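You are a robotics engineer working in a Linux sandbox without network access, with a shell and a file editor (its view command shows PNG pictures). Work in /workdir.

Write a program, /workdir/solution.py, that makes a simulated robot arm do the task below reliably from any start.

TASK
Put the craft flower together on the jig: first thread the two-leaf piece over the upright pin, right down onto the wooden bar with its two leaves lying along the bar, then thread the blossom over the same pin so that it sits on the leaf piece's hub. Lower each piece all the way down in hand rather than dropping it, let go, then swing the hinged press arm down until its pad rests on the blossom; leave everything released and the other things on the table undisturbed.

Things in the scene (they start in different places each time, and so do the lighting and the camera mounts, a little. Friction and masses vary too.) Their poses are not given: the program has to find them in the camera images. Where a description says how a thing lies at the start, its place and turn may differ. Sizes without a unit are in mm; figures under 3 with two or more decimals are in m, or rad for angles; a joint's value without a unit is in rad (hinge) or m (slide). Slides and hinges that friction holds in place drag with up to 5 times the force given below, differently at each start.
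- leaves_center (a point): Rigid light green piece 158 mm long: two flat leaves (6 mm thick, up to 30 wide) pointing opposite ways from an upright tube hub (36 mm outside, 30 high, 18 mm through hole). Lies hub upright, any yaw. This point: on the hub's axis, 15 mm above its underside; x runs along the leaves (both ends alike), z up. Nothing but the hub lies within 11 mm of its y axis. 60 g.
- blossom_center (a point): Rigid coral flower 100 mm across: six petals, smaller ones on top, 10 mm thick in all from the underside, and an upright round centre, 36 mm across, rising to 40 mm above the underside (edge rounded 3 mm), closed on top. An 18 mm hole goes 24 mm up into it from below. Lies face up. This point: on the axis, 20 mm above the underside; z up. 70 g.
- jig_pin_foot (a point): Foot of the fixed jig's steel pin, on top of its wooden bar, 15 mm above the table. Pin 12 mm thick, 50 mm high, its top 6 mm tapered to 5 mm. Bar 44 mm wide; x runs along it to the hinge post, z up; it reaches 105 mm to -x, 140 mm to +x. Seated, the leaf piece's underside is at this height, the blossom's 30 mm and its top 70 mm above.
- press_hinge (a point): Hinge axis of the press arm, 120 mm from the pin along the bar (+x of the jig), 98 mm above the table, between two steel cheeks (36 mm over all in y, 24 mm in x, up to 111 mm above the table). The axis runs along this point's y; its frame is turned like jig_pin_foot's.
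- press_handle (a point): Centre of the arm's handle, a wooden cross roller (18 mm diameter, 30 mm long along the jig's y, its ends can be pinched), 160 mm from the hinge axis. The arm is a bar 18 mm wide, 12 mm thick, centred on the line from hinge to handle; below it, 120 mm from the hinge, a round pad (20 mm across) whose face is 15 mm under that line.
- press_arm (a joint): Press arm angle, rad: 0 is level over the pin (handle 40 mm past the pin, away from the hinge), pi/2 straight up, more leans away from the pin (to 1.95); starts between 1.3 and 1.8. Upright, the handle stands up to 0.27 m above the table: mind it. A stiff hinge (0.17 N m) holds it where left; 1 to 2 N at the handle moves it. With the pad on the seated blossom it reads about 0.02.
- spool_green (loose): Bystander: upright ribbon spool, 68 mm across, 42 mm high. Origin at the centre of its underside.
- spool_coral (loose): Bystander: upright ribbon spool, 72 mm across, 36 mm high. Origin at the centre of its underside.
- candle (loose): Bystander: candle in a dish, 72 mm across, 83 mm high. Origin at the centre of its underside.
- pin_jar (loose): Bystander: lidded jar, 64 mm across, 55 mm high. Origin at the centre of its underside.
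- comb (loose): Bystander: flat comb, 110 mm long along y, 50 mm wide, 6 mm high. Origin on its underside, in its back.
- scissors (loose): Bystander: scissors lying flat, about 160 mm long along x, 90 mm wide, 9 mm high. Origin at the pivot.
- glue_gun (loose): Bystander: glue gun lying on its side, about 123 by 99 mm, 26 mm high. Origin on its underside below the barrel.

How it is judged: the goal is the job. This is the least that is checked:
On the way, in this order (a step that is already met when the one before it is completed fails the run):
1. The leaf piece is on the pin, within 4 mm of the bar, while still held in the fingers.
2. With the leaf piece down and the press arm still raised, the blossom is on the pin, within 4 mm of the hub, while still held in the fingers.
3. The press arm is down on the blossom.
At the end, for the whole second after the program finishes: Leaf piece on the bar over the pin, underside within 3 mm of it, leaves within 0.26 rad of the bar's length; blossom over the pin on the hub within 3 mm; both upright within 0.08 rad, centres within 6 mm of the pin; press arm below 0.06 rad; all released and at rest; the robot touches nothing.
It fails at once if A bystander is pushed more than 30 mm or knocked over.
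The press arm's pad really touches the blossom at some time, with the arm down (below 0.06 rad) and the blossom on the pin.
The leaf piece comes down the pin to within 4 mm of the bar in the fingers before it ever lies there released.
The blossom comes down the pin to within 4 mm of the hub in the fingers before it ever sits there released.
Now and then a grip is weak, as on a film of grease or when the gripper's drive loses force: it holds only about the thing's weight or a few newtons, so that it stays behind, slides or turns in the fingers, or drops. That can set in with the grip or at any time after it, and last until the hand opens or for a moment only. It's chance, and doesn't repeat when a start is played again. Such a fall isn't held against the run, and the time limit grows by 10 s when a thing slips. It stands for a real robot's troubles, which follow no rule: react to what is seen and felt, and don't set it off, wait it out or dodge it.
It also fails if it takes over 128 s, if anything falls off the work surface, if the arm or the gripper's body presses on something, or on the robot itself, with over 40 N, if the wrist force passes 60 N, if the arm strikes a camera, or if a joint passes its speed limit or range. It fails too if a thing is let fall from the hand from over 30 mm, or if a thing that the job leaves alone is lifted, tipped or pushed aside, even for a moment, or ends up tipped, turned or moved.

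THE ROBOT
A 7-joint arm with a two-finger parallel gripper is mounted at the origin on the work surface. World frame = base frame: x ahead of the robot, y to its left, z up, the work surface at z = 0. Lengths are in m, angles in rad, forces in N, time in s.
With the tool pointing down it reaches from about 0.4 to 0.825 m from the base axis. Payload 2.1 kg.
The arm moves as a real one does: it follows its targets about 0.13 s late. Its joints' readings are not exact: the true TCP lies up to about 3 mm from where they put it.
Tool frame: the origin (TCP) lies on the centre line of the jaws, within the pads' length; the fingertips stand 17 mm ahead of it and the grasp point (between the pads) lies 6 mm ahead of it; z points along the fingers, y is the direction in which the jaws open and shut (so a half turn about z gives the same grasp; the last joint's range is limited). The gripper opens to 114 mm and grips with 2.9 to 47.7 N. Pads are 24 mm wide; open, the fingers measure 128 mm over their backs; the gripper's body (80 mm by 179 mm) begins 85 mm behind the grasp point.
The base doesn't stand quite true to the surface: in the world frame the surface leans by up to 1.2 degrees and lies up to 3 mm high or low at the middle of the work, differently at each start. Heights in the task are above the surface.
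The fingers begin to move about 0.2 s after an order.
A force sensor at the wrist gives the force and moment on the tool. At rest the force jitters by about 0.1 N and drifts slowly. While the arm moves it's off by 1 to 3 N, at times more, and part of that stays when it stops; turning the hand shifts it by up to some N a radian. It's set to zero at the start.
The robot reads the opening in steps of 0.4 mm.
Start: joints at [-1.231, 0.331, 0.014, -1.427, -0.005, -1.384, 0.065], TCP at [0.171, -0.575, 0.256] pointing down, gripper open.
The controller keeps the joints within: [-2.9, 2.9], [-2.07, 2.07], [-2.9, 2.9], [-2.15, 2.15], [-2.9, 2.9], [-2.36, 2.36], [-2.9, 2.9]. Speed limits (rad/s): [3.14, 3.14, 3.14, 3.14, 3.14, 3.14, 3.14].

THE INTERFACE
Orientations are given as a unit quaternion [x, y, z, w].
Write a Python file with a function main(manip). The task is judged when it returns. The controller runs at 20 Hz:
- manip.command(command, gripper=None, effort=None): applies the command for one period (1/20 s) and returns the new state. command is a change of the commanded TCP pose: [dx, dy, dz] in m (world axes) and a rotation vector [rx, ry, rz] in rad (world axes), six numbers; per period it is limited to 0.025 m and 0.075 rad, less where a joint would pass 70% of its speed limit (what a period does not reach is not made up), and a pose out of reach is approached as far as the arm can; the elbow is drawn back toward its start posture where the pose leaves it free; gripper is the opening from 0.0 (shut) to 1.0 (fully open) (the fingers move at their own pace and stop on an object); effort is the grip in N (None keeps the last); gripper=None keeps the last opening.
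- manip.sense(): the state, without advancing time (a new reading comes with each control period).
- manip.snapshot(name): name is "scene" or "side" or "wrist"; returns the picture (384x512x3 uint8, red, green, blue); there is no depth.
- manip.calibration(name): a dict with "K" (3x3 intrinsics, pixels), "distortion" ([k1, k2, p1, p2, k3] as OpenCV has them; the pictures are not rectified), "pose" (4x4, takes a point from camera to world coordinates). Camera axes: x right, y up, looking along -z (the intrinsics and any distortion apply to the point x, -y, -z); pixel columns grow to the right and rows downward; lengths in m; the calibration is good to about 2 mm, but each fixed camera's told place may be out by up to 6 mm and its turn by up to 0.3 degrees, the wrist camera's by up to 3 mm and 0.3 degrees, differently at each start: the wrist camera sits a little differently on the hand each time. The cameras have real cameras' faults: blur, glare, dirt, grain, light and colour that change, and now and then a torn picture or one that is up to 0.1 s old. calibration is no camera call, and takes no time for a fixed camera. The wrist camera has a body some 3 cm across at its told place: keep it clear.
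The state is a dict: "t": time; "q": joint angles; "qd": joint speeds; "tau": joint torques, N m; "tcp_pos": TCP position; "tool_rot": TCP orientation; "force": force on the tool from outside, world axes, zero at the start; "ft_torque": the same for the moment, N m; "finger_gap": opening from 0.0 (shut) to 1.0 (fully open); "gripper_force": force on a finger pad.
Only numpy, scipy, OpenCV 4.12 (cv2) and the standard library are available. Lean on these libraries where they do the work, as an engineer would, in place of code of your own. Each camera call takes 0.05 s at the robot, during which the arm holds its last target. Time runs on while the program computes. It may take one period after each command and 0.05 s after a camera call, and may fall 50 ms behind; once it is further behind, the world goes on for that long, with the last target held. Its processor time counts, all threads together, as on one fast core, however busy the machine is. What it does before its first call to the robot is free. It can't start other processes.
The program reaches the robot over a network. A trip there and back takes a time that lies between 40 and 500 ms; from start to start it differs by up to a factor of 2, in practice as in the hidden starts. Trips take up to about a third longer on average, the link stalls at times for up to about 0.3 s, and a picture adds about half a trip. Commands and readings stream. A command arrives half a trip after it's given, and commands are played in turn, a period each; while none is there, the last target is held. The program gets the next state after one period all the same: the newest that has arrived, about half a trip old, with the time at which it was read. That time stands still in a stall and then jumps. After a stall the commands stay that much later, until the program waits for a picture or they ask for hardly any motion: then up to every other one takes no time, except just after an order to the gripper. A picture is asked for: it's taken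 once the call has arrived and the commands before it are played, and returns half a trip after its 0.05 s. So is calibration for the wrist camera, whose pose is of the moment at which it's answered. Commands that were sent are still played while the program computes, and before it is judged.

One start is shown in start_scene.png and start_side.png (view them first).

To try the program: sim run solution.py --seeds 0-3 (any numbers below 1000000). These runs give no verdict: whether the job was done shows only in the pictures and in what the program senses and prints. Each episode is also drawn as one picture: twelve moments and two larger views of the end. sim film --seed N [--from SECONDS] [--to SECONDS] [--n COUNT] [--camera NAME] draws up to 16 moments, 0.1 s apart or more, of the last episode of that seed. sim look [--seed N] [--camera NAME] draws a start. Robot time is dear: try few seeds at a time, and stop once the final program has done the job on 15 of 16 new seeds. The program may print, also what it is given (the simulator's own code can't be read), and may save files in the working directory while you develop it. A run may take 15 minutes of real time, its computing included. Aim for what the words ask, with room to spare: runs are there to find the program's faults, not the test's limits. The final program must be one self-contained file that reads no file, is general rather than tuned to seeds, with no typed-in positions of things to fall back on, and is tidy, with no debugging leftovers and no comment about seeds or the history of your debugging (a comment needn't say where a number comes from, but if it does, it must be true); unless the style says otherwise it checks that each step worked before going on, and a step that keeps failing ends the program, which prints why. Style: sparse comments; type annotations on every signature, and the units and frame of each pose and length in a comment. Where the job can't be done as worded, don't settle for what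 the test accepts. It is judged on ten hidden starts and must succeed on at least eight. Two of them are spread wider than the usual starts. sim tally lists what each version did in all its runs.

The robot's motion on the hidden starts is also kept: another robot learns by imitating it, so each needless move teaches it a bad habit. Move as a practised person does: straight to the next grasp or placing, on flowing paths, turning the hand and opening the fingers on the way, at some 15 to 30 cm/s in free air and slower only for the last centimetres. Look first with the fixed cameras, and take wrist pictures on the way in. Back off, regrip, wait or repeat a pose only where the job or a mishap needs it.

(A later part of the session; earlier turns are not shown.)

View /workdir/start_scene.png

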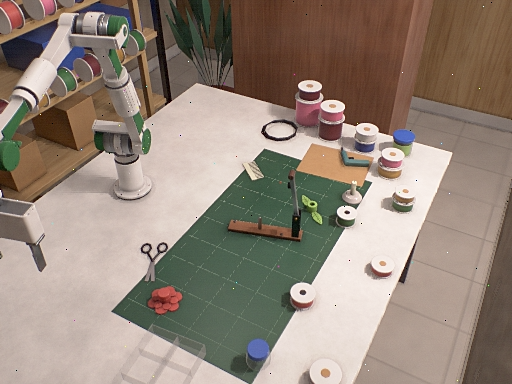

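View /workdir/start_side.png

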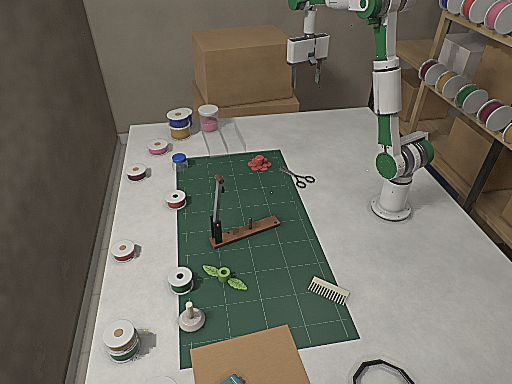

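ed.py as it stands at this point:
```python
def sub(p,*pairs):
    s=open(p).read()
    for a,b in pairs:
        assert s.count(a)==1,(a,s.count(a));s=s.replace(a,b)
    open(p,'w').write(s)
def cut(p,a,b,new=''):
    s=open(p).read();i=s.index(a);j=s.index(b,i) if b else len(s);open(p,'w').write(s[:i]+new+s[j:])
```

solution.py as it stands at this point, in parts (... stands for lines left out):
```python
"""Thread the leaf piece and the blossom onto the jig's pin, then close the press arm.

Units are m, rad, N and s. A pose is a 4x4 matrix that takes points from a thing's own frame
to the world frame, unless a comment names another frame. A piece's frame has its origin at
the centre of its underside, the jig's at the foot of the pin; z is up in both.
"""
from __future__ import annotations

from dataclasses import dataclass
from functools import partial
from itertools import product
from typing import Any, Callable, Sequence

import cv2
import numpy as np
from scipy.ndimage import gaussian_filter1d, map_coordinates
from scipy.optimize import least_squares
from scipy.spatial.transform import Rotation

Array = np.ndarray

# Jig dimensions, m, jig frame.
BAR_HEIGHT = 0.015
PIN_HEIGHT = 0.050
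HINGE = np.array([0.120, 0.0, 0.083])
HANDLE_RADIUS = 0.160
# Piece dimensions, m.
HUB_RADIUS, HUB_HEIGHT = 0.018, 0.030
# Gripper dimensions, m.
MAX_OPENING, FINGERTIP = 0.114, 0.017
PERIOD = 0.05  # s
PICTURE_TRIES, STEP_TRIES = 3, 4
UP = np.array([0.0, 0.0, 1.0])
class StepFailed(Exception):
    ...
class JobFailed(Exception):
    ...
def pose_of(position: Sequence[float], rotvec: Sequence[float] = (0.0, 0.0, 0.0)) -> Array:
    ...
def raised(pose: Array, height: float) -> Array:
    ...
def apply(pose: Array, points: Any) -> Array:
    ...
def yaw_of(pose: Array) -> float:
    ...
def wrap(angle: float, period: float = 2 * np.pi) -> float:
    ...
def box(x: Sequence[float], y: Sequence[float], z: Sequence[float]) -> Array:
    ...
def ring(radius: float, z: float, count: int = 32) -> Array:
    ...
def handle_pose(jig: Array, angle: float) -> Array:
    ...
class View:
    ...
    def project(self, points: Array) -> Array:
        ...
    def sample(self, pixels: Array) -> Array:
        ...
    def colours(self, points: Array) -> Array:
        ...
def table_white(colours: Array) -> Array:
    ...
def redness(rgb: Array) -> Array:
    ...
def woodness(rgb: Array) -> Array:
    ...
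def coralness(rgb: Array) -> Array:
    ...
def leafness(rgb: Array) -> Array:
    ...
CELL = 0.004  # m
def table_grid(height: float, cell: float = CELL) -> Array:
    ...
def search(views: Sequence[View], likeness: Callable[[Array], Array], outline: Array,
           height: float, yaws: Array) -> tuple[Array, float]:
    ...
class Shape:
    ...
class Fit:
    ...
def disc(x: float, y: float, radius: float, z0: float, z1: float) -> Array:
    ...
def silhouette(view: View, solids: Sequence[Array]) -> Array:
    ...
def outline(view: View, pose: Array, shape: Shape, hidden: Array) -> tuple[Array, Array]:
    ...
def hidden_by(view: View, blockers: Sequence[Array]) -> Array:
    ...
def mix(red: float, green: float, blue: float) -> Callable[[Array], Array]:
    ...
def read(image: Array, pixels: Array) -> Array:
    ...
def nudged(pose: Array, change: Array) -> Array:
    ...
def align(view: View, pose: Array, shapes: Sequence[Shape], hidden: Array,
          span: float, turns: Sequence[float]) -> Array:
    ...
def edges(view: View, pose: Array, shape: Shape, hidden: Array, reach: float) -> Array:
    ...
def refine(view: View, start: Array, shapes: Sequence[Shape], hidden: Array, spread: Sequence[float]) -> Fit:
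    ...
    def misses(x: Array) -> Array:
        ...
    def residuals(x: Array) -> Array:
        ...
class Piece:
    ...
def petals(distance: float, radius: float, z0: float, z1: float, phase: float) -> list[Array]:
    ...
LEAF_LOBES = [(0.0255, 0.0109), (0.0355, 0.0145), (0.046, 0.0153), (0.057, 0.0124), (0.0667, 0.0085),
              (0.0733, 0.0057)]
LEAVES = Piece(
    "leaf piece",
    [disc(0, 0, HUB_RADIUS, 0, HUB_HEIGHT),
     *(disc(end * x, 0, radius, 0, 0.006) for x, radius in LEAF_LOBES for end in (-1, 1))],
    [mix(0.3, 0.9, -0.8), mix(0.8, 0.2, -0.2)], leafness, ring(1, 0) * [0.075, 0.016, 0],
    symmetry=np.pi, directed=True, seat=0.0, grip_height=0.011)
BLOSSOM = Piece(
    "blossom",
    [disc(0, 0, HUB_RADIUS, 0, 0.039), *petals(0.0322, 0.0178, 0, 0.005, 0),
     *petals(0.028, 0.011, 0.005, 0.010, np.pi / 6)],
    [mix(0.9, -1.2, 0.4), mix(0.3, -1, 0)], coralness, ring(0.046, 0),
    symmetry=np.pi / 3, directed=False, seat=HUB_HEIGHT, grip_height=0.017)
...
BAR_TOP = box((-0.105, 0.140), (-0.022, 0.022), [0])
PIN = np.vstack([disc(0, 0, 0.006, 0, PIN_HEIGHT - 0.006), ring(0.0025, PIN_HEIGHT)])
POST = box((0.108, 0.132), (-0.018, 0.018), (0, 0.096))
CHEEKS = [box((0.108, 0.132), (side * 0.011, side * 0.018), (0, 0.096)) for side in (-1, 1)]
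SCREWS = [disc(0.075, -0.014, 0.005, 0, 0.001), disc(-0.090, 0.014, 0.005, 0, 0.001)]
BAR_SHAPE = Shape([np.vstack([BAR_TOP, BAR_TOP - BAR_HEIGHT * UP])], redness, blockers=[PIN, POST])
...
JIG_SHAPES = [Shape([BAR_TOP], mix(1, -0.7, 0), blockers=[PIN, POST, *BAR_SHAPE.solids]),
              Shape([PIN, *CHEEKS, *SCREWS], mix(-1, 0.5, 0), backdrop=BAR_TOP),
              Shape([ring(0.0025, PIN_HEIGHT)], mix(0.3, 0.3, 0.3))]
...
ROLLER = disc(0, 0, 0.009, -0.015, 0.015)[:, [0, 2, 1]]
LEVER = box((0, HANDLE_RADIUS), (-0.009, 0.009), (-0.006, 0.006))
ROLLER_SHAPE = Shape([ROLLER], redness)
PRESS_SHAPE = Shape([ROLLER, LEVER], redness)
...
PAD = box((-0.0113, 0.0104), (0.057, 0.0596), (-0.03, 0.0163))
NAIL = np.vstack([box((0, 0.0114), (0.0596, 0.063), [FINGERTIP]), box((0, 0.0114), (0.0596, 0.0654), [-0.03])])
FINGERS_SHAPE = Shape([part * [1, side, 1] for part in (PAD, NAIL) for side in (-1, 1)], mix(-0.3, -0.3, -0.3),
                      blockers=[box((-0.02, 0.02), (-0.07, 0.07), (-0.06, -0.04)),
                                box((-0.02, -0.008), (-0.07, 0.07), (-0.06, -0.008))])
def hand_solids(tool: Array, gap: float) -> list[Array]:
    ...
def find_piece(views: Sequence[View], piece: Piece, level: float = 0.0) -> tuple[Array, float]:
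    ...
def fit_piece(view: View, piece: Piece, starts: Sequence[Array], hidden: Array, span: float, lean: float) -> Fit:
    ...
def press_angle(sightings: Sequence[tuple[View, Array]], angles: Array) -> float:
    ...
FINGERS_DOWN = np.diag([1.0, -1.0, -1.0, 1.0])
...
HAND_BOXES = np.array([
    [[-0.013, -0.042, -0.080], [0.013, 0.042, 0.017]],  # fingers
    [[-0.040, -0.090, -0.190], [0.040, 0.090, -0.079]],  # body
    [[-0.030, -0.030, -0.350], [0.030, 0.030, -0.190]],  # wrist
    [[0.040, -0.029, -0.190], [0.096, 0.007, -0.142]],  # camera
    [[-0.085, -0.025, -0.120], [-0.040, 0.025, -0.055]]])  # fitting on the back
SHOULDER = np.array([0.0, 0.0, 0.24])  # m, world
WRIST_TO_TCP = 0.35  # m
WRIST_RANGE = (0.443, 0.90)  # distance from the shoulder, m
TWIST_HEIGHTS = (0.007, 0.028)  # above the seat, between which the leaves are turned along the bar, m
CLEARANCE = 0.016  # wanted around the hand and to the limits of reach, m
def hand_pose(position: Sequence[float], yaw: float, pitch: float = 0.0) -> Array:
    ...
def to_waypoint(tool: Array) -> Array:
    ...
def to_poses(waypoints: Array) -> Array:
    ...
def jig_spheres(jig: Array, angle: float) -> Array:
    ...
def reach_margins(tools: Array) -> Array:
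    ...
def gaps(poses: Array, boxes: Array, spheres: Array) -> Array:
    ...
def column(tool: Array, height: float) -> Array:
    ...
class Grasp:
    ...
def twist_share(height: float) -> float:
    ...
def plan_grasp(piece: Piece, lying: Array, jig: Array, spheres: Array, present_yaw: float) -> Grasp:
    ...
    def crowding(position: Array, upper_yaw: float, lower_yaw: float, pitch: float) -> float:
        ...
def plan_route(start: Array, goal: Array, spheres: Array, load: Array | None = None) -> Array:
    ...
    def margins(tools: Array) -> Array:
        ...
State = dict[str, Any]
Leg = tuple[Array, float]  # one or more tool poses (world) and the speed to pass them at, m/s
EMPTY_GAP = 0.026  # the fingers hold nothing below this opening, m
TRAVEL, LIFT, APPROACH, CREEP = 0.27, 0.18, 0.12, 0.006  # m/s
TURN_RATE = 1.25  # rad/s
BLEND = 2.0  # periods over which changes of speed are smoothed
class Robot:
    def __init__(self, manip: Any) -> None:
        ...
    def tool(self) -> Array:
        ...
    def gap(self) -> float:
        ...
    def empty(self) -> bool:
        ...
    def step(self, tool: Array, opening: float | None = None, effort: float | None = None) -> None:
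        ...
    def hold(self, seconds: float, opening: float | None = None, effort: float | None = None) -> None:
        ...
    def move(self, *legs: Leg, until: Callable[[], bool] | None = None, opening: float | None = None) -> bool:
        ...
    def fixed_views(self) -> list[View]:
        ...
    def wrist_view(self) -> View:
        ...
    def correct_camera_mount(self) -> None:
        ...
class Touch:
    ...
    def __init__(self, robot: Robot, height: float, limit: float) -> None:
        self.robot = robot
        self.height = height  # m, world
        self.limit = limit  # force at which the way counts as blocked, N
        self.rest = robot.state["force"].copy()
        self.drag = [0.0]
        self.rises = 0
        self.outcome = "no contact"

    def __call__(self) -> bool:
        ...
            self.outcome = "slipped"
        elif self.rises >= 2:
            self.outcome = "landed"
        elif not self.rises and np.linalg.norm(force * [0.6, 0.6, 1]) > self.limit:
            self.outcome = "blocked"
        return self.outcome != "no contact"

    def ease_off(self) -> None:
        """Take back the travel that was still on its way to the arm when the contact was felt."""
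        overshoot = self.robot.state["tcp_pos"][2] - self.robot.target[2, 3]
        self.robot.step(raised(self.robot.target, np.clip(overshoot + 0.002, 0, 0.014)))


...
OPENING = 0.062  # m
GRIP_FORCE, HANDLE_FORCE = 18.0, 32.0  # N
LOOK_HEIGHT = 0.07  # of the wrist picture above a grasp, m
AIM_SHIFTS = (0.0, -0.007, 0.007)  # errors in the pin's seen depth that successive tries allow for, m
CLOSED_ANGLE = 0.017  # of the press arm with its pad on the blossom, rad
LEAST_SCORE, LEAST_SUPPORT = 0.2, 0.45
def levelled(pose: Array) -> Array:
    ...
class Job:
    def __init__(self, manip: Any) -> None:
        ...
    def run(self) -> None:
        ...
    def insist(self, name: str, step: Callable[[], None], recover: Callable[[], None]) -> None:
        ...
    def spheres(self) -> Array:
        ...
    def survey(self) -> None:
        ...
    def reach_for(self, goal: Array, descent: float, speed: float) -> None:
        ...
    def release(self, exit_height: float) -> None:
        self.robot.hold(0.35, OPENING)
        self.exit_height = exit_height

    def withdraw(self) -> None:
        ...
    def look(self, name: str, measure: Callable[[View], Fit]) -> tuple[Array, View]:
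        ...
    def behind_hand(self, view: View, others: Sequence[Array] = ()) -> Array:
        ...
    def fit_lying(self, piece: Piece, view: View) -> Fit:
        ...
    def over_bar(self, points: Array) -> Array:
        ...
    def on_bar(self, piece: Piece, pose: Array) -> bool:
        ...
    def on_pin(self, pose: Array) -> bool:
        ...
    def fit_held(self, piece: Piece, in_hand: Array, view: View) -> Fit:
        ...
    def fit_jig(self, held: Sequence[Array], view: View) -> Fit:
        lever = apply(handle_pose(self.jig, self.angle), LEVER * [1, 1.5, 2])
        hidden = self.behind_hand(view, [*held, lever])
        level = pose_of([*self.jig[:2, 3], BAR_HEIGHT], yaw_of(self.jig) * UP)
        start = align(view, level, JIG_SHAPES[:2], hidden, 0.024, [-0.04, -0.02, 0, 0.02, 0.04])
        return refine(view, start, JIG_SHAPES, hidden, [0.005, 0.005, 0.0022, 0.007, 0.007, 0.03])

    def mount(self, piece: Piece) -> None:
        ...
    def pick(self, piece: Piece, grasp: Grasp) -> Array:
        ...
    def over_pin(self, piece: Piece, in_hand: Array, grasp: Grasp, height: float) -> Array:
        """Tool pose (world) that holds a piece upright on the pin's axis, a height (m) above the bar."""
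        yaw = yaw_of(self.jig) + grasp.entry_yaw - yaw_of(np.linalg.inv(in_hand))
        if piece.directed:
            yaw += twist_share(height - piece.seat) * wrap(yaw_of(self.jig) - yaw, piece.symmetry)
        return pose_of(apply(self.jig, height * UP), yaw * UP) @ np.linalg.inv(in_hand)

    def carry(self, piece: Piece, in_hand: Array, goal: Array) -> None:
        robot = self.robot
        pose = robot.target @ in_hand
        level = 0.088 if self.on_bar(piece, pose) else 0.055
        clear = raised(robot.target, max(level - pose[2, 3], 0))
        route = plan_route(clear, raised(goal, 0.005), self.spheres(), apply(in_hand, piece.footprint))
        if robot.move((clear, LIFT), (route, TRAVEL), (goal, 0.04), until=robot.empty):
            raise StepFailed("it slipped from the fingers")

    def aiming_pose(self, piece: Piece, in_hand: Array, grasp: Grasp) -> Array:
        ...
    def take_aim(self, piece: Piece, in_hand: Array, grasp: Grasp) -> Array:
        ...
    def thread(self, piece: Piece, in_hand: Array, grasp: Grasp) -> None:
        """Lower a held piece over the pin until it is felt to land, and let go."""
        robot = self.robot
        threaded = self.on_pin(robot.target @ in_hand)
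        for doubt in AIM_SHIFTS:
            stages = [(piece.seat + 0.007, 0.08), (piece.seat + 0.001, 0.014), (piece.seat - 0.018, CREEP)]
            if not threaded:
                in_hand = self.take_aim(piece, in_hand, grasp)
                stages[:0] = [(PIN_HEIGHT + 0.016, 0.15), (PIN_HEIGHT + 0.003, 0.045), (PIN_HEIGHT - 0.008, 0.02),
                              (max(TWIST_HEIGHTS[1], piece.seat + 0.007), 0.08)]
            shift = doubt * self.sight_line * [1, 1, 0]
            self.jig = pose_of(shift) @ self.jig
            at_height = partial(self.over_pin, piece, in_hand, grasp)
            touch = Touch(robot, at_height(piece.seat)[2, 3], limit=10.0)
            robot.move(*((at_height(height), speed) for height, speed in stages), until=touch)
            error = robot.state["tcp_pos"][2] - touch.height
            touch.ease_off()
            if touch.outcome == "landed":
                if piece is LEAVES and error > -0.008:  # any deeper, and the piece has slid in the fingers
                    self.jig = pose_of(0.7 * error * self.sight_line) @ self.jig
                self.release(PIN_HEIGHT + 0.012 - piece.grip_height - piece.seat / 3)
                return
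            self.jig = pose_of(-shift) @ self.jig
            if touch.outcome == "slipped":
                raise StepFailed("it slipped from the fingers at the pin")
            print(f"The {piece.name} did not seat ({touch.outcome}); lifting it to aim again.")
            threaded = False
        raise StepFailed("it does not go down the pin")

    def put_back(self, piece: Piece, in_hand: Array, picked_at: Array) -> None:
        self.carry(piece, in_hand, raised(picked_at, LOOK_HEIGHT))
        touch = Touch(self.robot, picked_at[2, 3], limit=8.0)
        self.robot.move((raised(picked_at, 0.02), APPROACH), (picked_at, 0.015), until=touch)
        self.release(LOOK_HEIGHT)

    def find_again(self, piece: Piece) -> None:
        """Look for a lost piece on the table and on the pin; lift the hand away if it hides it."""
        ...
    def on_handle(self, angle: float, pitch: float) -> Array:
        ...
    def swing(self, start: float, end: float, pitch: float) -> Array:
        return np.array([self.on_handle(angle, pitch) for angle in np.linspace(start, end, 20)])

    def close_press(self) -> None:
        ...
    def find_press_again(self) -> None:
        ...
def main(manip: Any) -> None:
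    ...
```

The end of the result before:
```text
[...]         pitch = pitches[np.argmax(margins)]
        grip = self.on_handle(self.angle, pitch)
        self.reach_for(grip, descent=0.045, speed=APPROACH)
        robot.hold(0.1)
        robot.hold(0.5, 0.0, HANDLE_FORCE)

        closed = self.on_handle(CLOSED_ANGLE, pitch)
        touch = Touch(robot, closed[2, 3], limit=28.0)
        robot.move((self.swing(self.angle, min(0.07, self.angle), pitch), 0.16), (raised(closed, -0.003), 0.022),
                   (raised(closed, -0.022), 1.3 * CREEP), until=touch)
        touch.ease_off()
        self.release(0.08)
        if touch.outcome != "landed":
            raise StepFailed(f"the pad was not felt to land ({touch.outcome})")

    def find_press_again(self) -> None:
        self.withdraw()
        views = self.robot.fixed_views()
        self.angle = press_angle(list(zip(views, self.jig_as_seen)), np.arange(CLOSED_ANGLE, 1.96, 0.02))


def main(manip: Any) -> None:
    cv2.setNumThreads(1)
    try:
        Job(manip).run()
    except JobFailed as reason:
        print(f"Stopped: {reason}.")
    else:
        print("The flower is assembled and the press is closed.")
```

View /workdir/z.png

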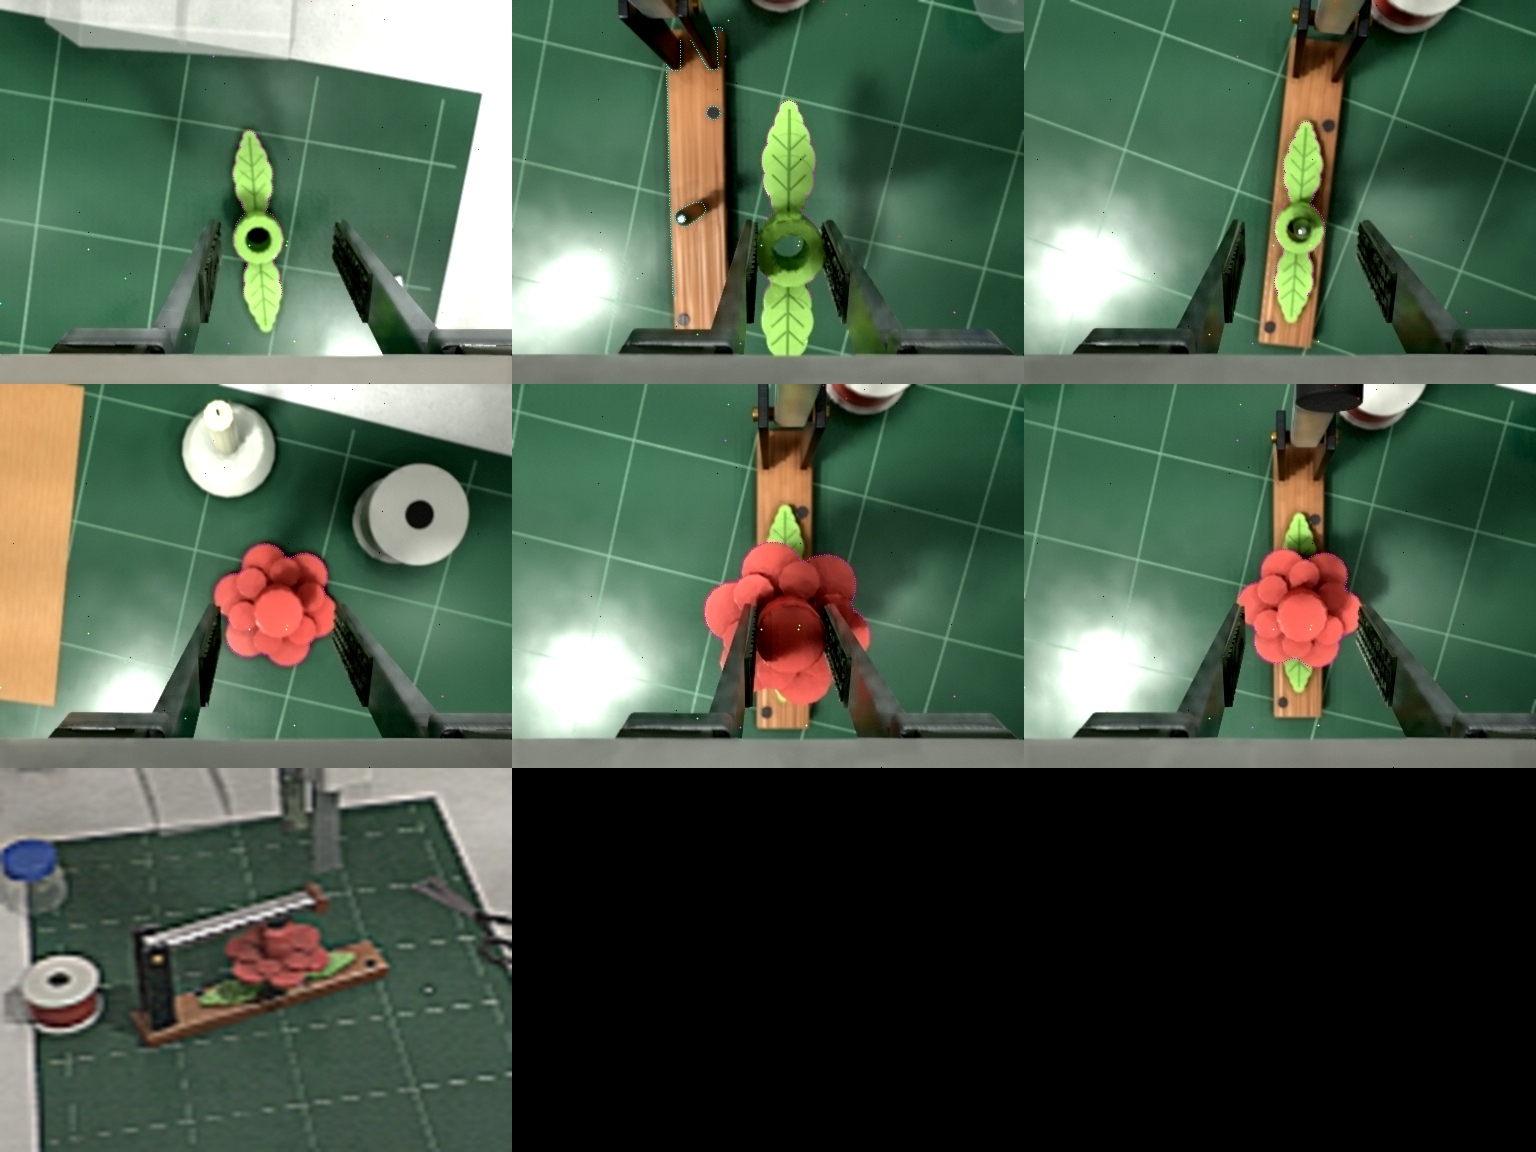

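```bash
cd /workdir; python3 - <<'E'
from ed import *
p='src/e_plan.py'
cut(p,'        self.rest = robot','    def ease_off','''        self.rest = robot.state["force"].copy()  # N, world
        self.drag = [0.0]  # upward forces on the way down, N
        self.readings = [robot.state]
        self.rises = 0
        self.outcome = "no contact"

    def __call__(self) -> bool:
        state = self.robot.state
        if state["t"] <= self.readings[-1]["t"]:
            return False
        self.readings = [*self.readings[-2:], state]
        earlier = self.readings[0]
        sinking = (earlier["tcp_pos"][2] - state["tcp_pos"][2]) / (state["t"] - earlier["t"])
        force = state["force"] - self.rest
        if state["tcp_pos"][2] > self.height + 0.007:
            self.drag.append(force[2])
        else:
            self.rises = self.rises + 1 if force[2] > min(np.median(self.drag[-7:]), 10) + 3.5 else 0
        if self.robot.empty():
            self.outcome = "slipped"
        elif self.rises >= 2 and sinking < 0.01:  # the force is not to be trusted while the arm moves fast
            self.outcome = "landed"
        elif not self.rises and np.linalg.norm(force * [0.6, 0.6, 1]) > self.limit:
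            self.outcome = "blocked"
        return self.outcome != "no contact"

''')
sub('src/f_job.py',('else 0.055\n','else 0.064  # of its underside before it moves sideways, m\n'),
('self.release(PIN_HEIGHT + 0.012 - piece.grip_height - piece.seat / 3)','self.release(STACK_HEIGHT + 0.008 - piece.seat - piece.grip_height)'),
('''        self.robot.hold(0.35, OPENING)''','''        """Open the fingers; the next move begins by rising the exit height (m)."""
        self.robot.hold(0.35, OPENING)'''),
('''        lever = apply(''','''        """Fit the jig, partly hidden by the held solids (m, world)."""
        lever = apply('''),
('''goal: Array) -> None:
        robot''','''goal: Array) -> None:
        """Lift a held piece clear and take the hand to a tool pose (world)."""
        robot'''),
('''picked_at: Array) -> None:
''','''picked_at: Array) -> None:
        """Set a held piece down at the tool pose (world) at which it was gripped."""
'''),('''        return np.array([self.on_handle''','''        """Tool poses (world) along the handle's arc between two angles."""
        return np.array([self.on_handle'''),
('''            stages = [''','''            # Heights of the underside above the bar (m), each with the speed down to it (m/s).
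            stages = ['''))
sub('src/a_head.py',('z is up in both.\n','z is up in both.\n"in_hand" is always a held piece\'s pose in the tool frame.\n'),('PIN_HEIGHT = 0.050','PIN_HEIGHT = 0.050\nSTACK_HEIGHT = 0.070'))
E
cat src/*.py > solution.py; cat solution.py harness.py > dev.py; sed -n 1,45p solution.py
python3 - <<'E'
import ast,re
s=open('/workdir/solution.py').read();t=ast.parse(s)
for n in ast.walk(t):
    if isinstance(n,ast.FunctionDef) and(n.returns is None or any(a.annotation is None and a.arg!='self' for a in n.args.args)):print('ann',n.name)
    k=n.name if isinstance(n,(ast.FunctionDef,ast.alias)) else n.id if isinstance(n,ast.Name) and isinstance(n.ctx,ast.Store) else None
    if k and len(re.findall(r'\b'+k+r'\b',s))<2:print('unused',k)
E
sim run solution.py --seeds 1000-1007 | tee f1.txt
```

```text
"""Thread the leaf piece and the blossom onto the jig's pin, then close the press arm.

Units are m, rad, N and s. A pose is a 4x4 matrix that takes points from a thing's own frame
to the world frame, unless a comment names another frame. A piece's frame has its origin at
the centre of its underside, the jig's at the foot of the pin; z is up in both.
"in_hand" is always a held piece's pose in the tool frame.
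"""
from __future__ import annotations

from dataclasses import dataclass
from functools import partial
from itertools import product
from typing import Any, Callable, Sequence

import cv2
import numpy as np
from scipy.ndimage import gaussian_filter1d, map_coordinates
from scipy.optimize import least_squares
from scipy.spatial.transform import Rotation

Array = np.ndarray

# Jig dimensions, m, jig frame.
BAR_HEIGHT = 0.015
PIN_HEIGHT = 0.050
STACK_HEIGHT = 0.070
HINGE = np.array([0.120, 0.0, 0.083])
HANDLE_RADIUS = 0.160
# Piece dimensions, m.
HUB_RADIUS, HUB_HEIGHT = 0.018, 0.030
# Gripper dimensions, m.
MAX_OPENING, FINGERTIP = 0.114, 0.017
PERIOD = 0.05  # s
PICTURE_TRIES, STEP_TRIES = 3, 4
UP = np.array([0.0, 0.0, 1.0])


class StepFailed(Exception):
    """A step went wrong, but may work on another try."""


class JobFailed(Exception):
    """The job cannot go on."""


unused main
unused annotations
unused numpy
unused __call__
seed 1000: ran (40.44 s, 0.44 s of it while the program computed)
  peaks (forces smoothed over 0.04 s; joint_speed as a share of its limit): {'wrist_N': 27.51, 'joint_speed': 0.51}
  printed:
    Trouble mounting the blossom: it slipped from the fingers. Trying again.
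    The flower is assembled and the press is closed.
seed 1001: ran (30.01 s, 0.36 s of it while the program computed)
  peaks (forces smoothed over 0.04 s; joint_speed as a share of its limit): {'wrist_N': 17.45, 'joint_speed': 0.33}
  printed:
    The flower is assembled and the press is closed.
seed 1002: ran (33.12 s, 0.41 s of it while the program computed)
  peaks (forces smoothed over 0.04 s; joint_speed as a share of its limit): {'wrist_N': 25.86, 'joint_speed': 0.49}
  printed:
    The flower is assembled and the press is closed.
seed 1003: ran (34.95 s, 0.44 s of it while the program computed)
  peaks (forces smoothed over 0.04 s; joint_speed as a share of its limit): {'wrist_N': 36.53, 'joint_speed': 0.35}
  printed:
    The flower is assembled and the press is closed.
seed 1004: ran (32.88 s, 0.37 s of it while the program computed)
  peaks (forces smoothed over 0.04 s; joint_speed as a share of its limit): {'wrist_N': 26.46, 'joint_speed': 0.41}
  printed:
    The flower is assembled and the press is closed.
seed 1005: ran (33.67 s, 0.38 s of it while the program computed)
  peaks (forces smoothed over 0.04 s; joint_speed as a share of its limit): {'wrist_N': 27.54, 'joint_speed': 0.3}
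  printed:
    The flower is assembled and the press is closed.
seed 1006: ran (34.0 s, 0.38 s of it while the program computed)
  peaks (forces smoothed over 0.04 s; joint_speed as a share of its limit): {'wrist_N': 30.06, 'joint_speed': 0.31}
  printed:
    The flower is assembled and the press is closed.
seed 1007: ran (33.21 s, 0.42 s of it while the program computed)
  peaks (forces smoothed over 0.04 s; joint_speed as a share of its limit): {'wrist_N': 26.79, 'joint_speed': 0.31}
  printed:
    The flower is assembled and the press is closed.
seed 1000 drawn, picture: /workdir/pics/film_31_1000.png
seed 1001 drawn, picture: /workdir/pics/film_31_1001.png
seed 1002 drawn, picture: /workdir/pics/film_31_1002.png
seed 1003 drawn, picture: /workdir/pics/film_31_1003.png
seed 1004 drawn, picture: /workdir/pics/film_31_1004.png
seed 1005 drawn, picture: /workdir/pics/film_31_1005.png
seed 1006 drawn, picture: /workdir/pics/film_31_1006.png
seed 1007 drawn, picture: /workdir/pics/film_31_1007.png
8 run
```

```bash
cd /workdir; cat > ends.py <<'E'
import re,subprocess,sys,cv2,numpy as np
I=[]
for s,t in re.findall(r'seed (\d+): ran \(([\d.]+)',open(sys.argv[1]).read()):
    o=subprocess.run(f'sim film --seed {s} --from {float(t)-.15} --to {t} --n 1 --camera wrist',shell=True,capture_output=True,text=True).stdout
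    im=cv2.resize(cv2.imread(o.split()[-1]),(640,480))[:,140:540].copy();cv2.putText(im,s,(5,30),0,.8,(0,255,255),2);I.append(im)
cv2.imwrite('z.png',np.vstack([np.hstack(I[:4]),np.hstack(I[4:])]))
E
python3 ends.py f1.txt; sim tally | tail -2
```

View /workdir/z.png

View /workdir/pics/film_31_1000.png

```text
version 13, slip.py: 1 runs, on seeds 43; peak wrist force 30 N, highest fall 38 mm, largest shift of a thing to be left alone 0 mm
version 14, solution.py as it stands: 8 runs, on seeds 1000-1007; peak wrist force 36 N, highest fall 0 mm, largest shift of a thing to be left alone 0 mm
```

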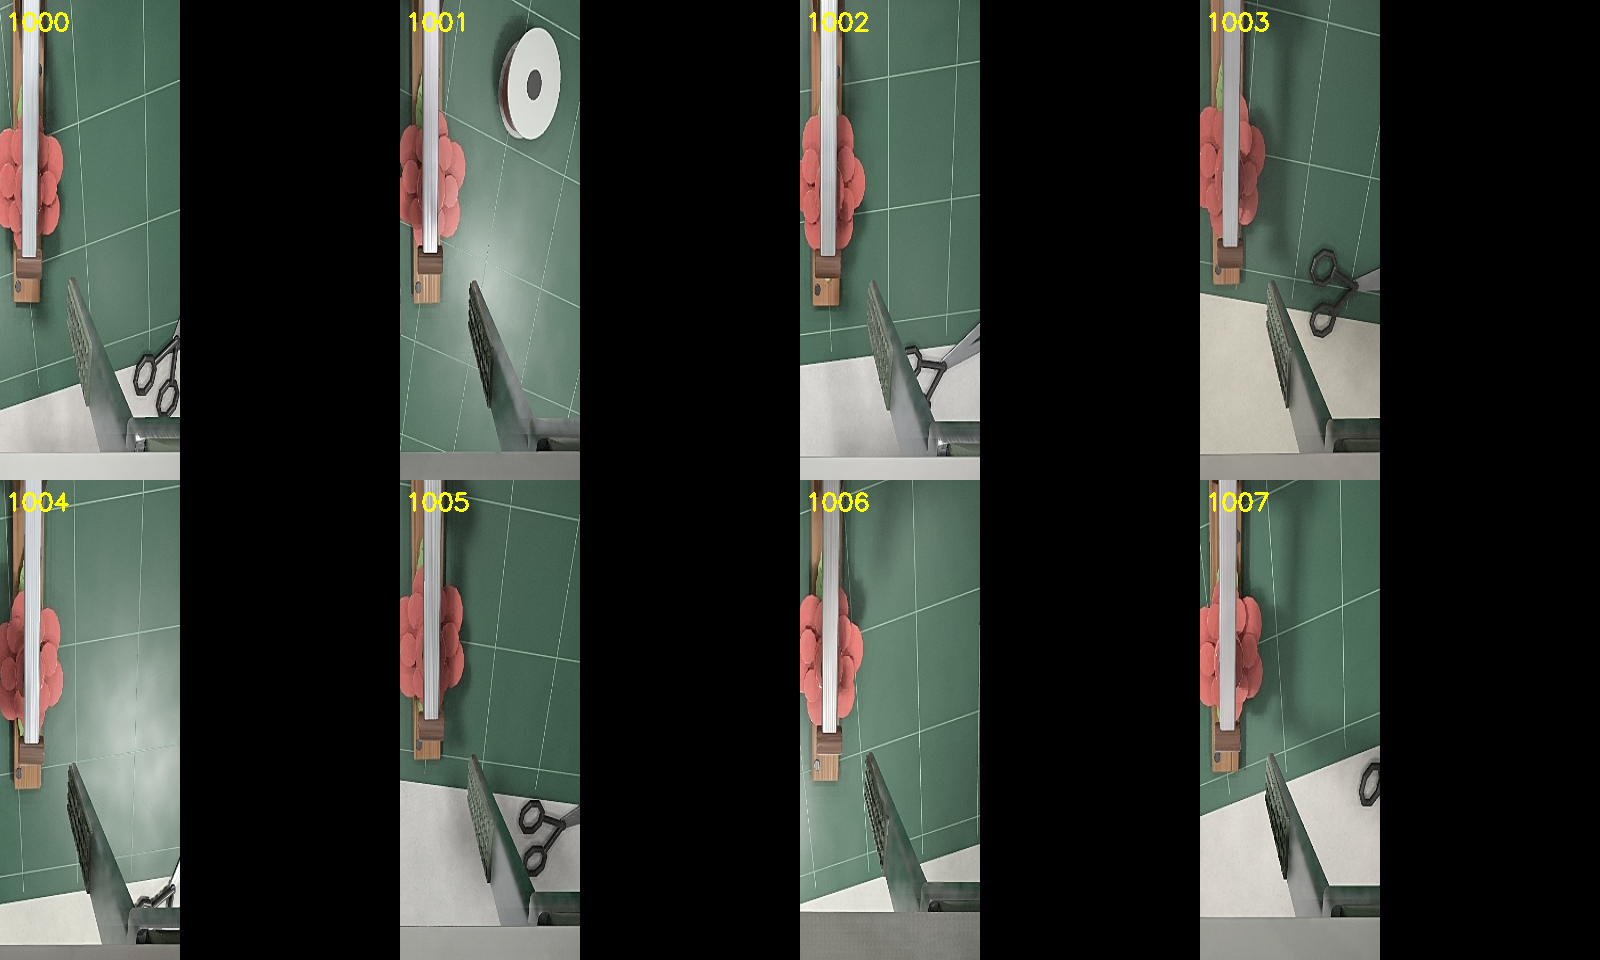

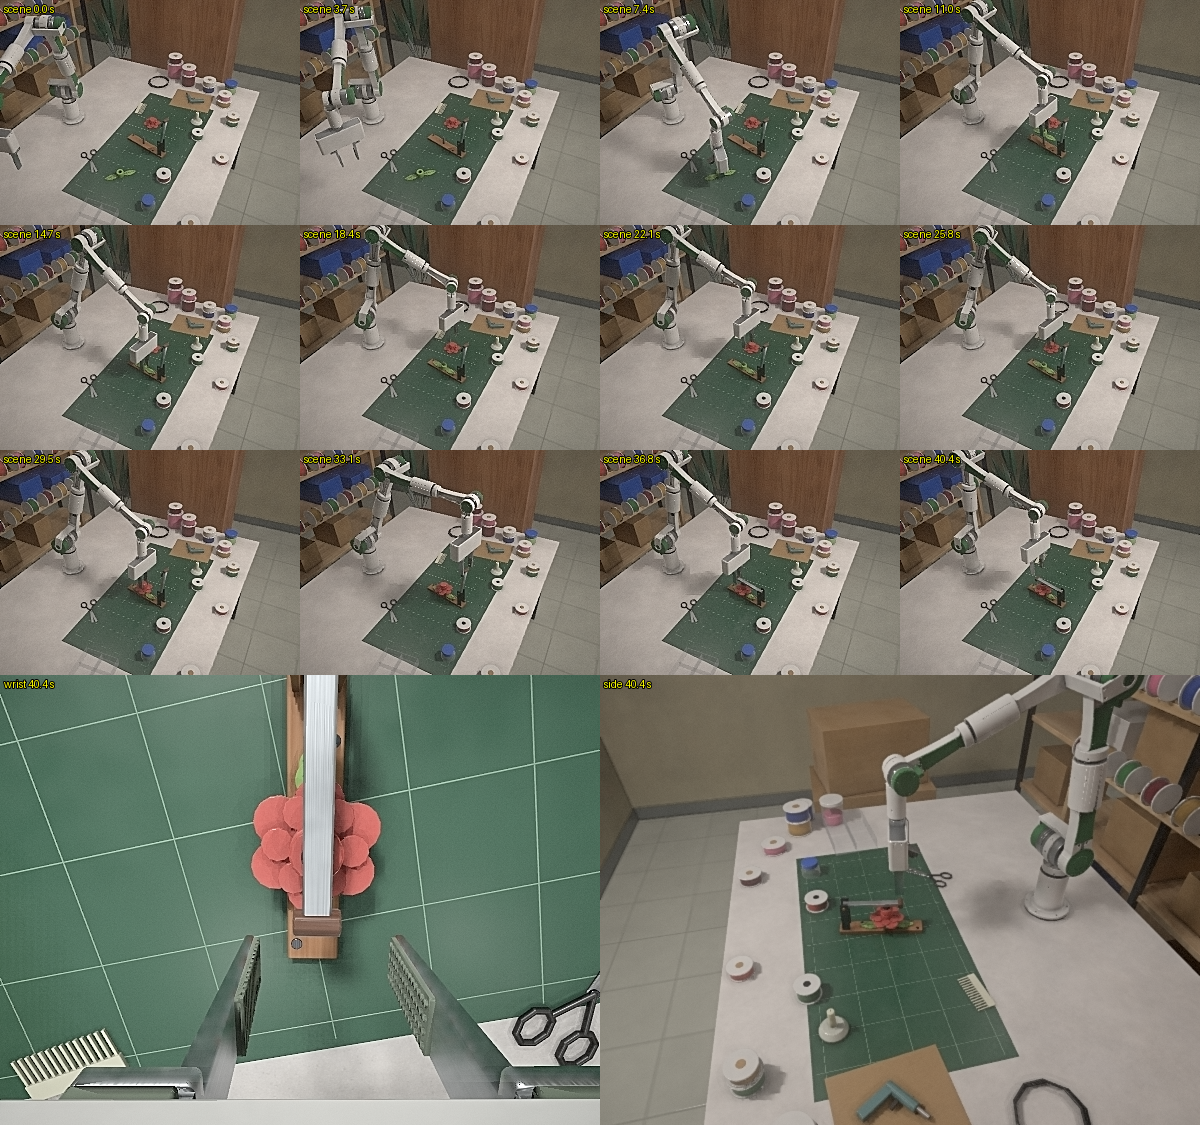

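```bash
cd /workdir; sim run solution.py --seeds 1008-1015 | tee f2.txt | grep -v drawn; sim tally | tail -1; cat > ends.py <<'E'
import re,sys,cv2,numpy as np
I=[]
for s,p in re.findall(r'seed (\d+) drawn, picture: (\S+)',''.join(open(f).read() for f in sys.argv[1:])):
    im=cv2.imread(p);w=im[675:,:600];sd=im[675:,600:].copy();f=sd.astype(np.float32);r=f[...,2]-2*f[...,1]+f[...,0];m=np.full_like(r,-99);m[200:330,230:370]=cv2.blur(r,(19,19))[200:330,230:370];x,y=cv2.minMaxLoc(m)[3]
    a=cv2.resize(cv2.getRectSubPix(sd,(116,100),(x-7,y)),(348,300),interpolation=2);cv2.putText(a,s,(5,25),0,.7,(0,255,255),2);I.append(np.hstack([a,w[:300,245:390]]))
cv2.imwrite('z.png',np.vstack([np.hstack(I[i:i+4]) for i in range(0,len(I),4)]))
E
python3 ends.py f1.txt f2.txt
```

View /workdir/z.png

```text
seed 1008: ran (34.82 s, 0.38 s of it while the program computed)
  peaks (forces smoothed over 0.04 s; joint_speed as a share of its limit): {'wrist_N': 30.32, 'joint_speed': 0.52}
  printed:
    The flower is assembled and the press is closed.
seed 1009: ran (34.02 s, 0.33 s of it while the program computed)
  peaks (forces smoothed over 0.04 s; joint_speed as a share of its limit): {'wrist_N': 24.37, 'joint_speed': 0.38}
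  printed:
    The flower is assembled and the press is closed.
seed 1010: ran (34.02 s, 0.78 s of it while the program computed)
  peaks (forces smoothed over 0.04 s; joint_speed as a share of its limit): {'wrist_N': 21.61, 'joint_speed': 0.28}
  printed:
    The flower is assembled and the press is closed.
seed 1011: ran (33.29 s, 0.42 s of it while the program computed)
  peaks (forces smoothed over 0.04 s; joint_speed as a share of its limit): {'wrist_N': 25.04, 'joint_speed': 0.41}
  printed:
    The flower is assembled and the press is closed.
seed 1012: ran (34.91 s, 0.87 s of it while the program computed)
  peaks (forces smoothed over 0.04 s; joint_speed as a share of its limit): {'wrist_N': 24.85, 'joint_speed': 0.31}
  printed:
    The flower is assembled and the press is closed.
seed 1013: ran (31.62 s, 0.44 s of it while the program computed)
  peaks (forces smoothed over 0.04 s; joint_speed as a share of its limit): {'wrist_N': 21.27, 'joint_speed': 0.3}
  printed:
    The flower is assembled and the press is closed.
seed 1014: ran (32.01 s, 0.37 s of it while the program computed)
  peaks (forces smoothed over 0.04 s; joint_speed as a share of its limit): {'wrist_N': 26.57, 'joint_speed': 0.25}
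  printed:
    The flower is assembled and the press is closed.
seed 1015: ran (33.94 s, 0.42 s of it while the program computed)
  peaks (forces smoothed over 0.04 s; joint_speed as a share of its limit): {'wrist_N': 31.38, 'joint_speed': 0.29}
  printed:
    The flower is assembled and the press is closed.
8 run
version 14, solution.py as it stands: 16 runs, on seeds 1000-1015; peak wrist force 36 N, highest fall 0 mm, largest shift of a thing to be left alone 0 mm
```

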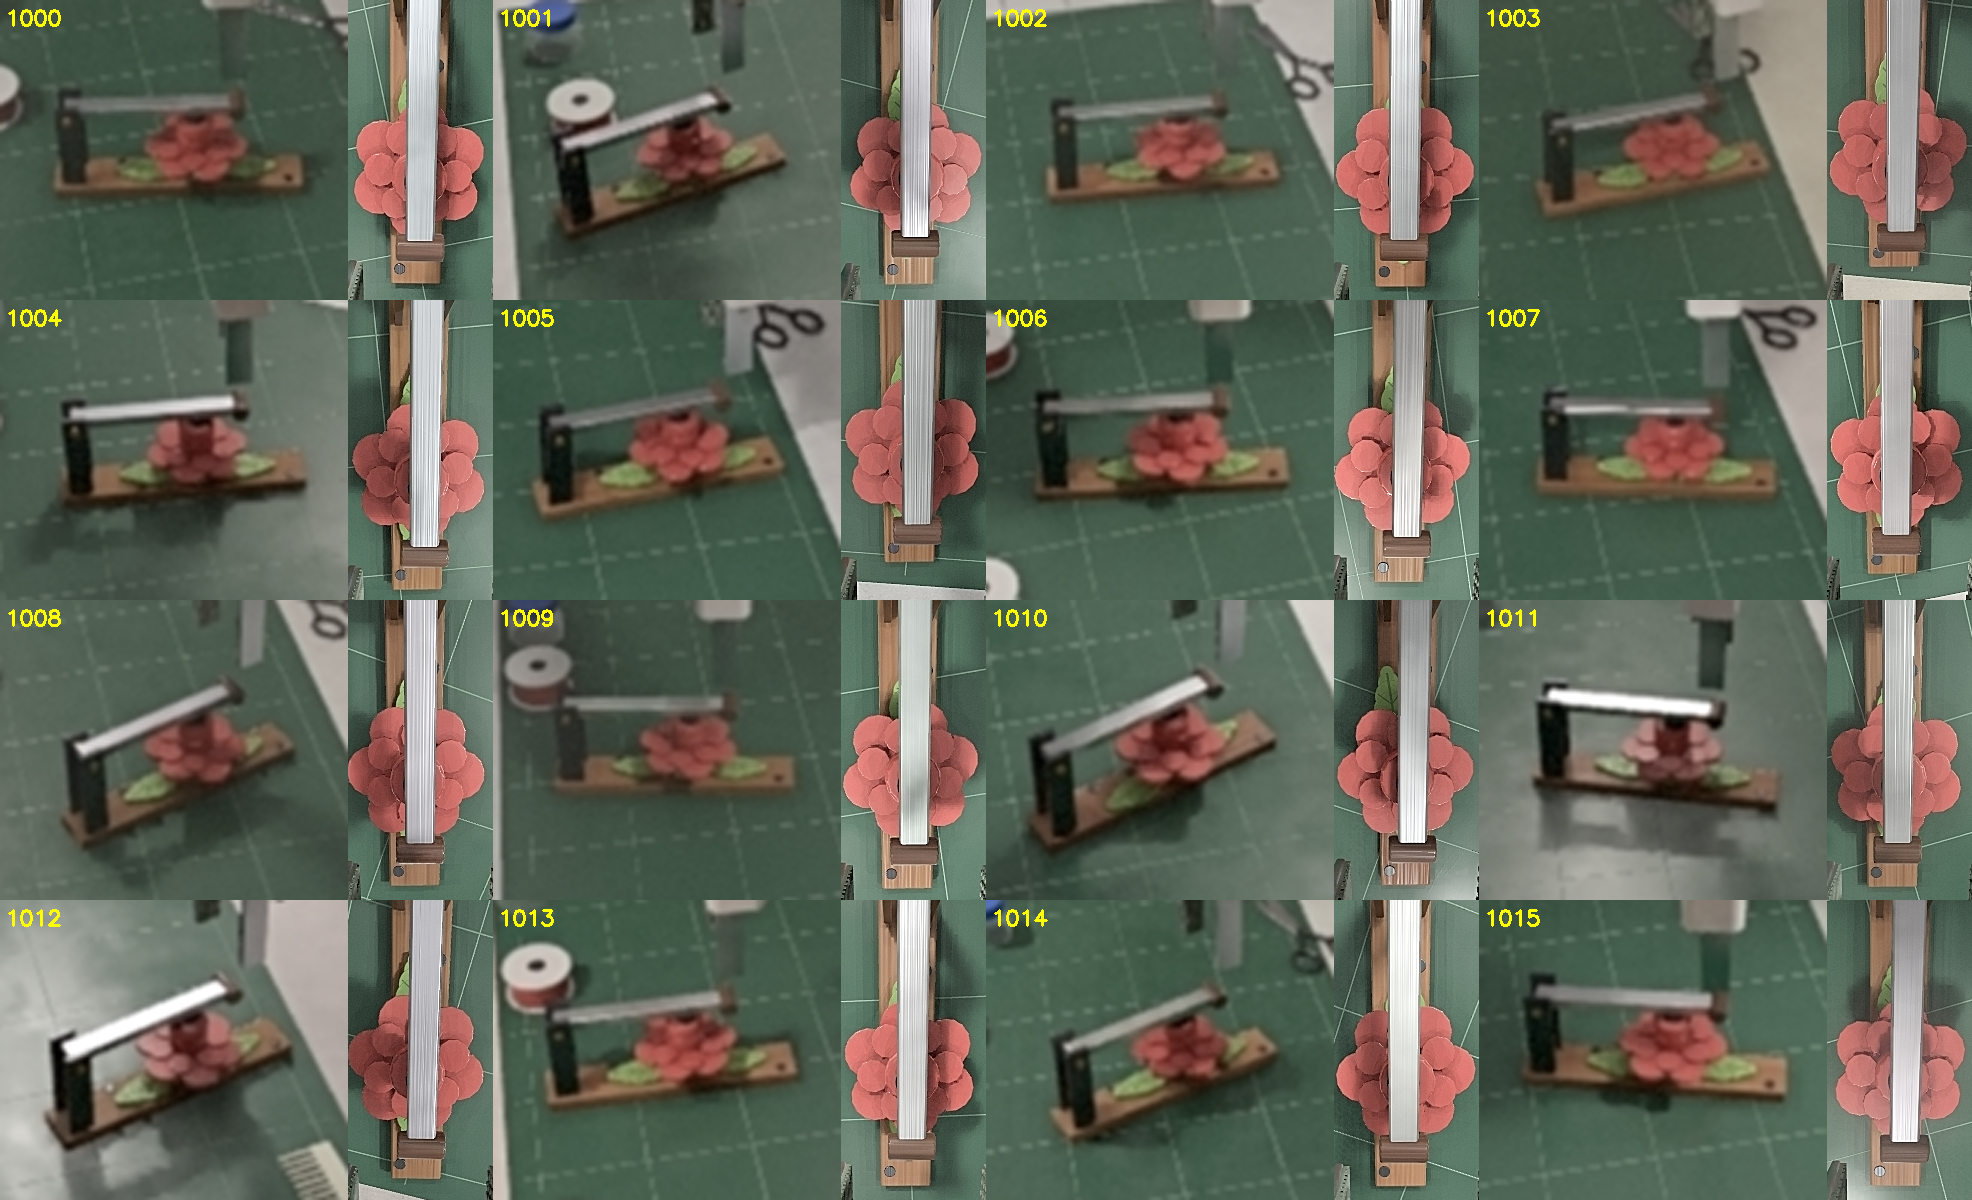

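```bash
cd /workdir; cp $(sim film --seed 1010 --from 9 --to 16.5 --n 16 --camera wrist | awk '{print $2}') z.png; cat src/*.py | cmp - solution.py; wc -l solution.py
```

View /workdir/z.png

```text
972 solution.py
```

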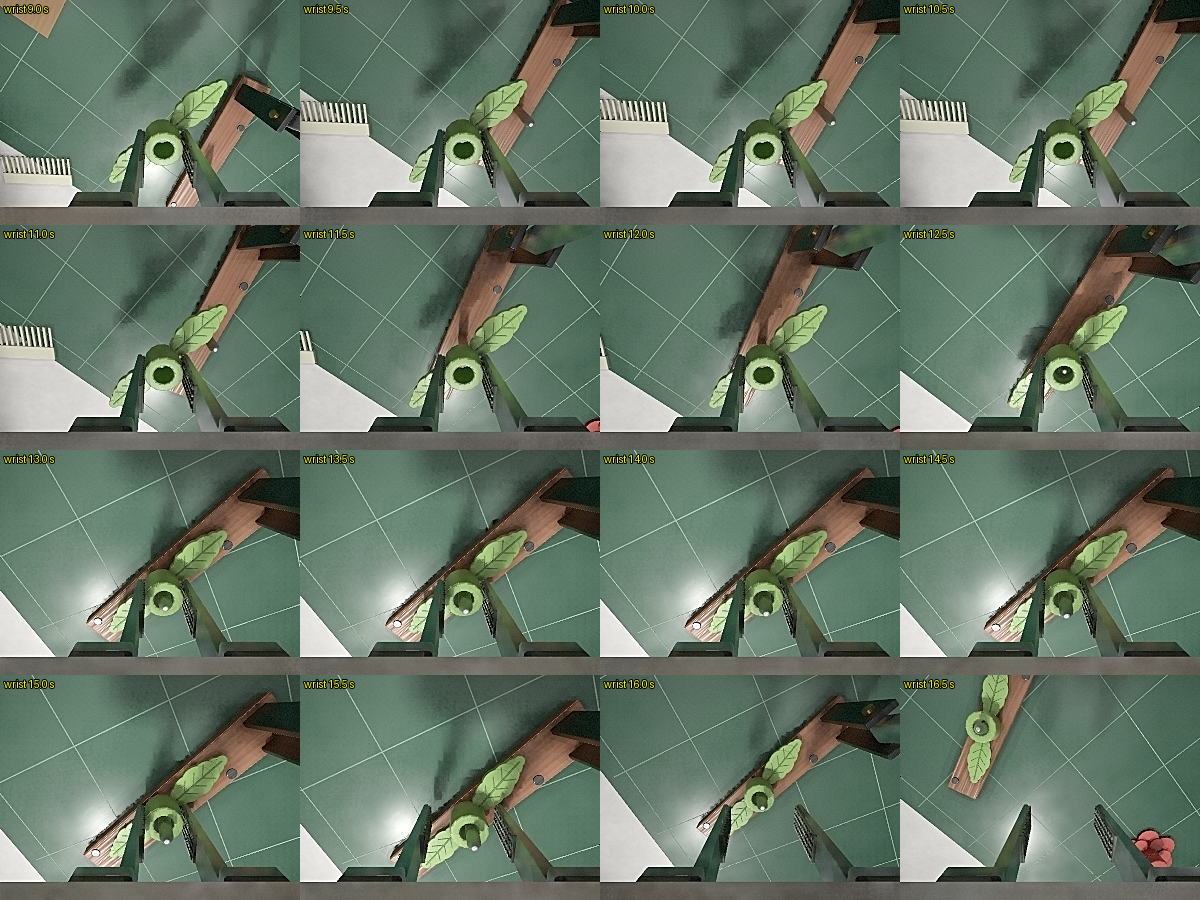

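```bash
cd /workdir; sim tally
```

```text
versions 1-2: 4 runs
version 3, dev.py: 1 runs, on seeds 2; peak wrist force 18 N, highest fall 0 mm, largest shift of a thing to be left alone 0 mm
version 4, dev.py: 4 runs, on seeds 4-7; peak wrist force 21 N, highest fall 0 mm, largest shift of a thing to be left alone 0 mm
version 5, dev.py: 3 runs, on seeds 0,20,46; peak wrist force 32 N, highest fall 0 mm, largest shift of a thing to be left alone 0 mm
version 6, slip.py: 1 runs, on seeds 8; peak wrist force 27 N, highest fall 78 mm, largest shift of a thing to be left alone 0 mm
version 7, dev.py: 2 runs, on seeds 12,37; peak wrist force 26 N, highest fall 0 mm, largest shift of a thing to be left alone 0 mm
version 8, slip.py: 1 runs, on seeds 24; peak wrist force 1 N, highest fall 0 mm, largest shift of a thing to be left alone 0 mm
version 9, slip.py: 1 runs, on seeds 24; peak wrist force 26 N, highest fall 13 mm, largest shift of a thing to be left alone 0 mm
version 10, slip.py: 1 runs, on seeds 10; peak wrist force 32 N, highest fall 62 mm, largest shift of a thing to be left alone 0 mm
version 11, slip.py: 1 runs, on seeds 24; peak wrist force 38 N, highest fall 22 mm, largest shift of a thing to be left alone 0 mm
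version 12, dev.py: 3 runs, on seeds 29,51,56; peak wrist force 30 N, highest fall 0 mm, largest shift of a thing to be left alone 0 mm
version 13, slip.py: 1 runs, on seeds 43; peak wrist force 30 N, highest fall 38 mm, largest shift of a thing to be left alone 0 mm
version 14, solution.py as it stands: 16 runs, on seeds 1000-1015; peak wrist force 36 N, highest fall 0 mm, largest shift of a thing to be left alone 0 mm
```

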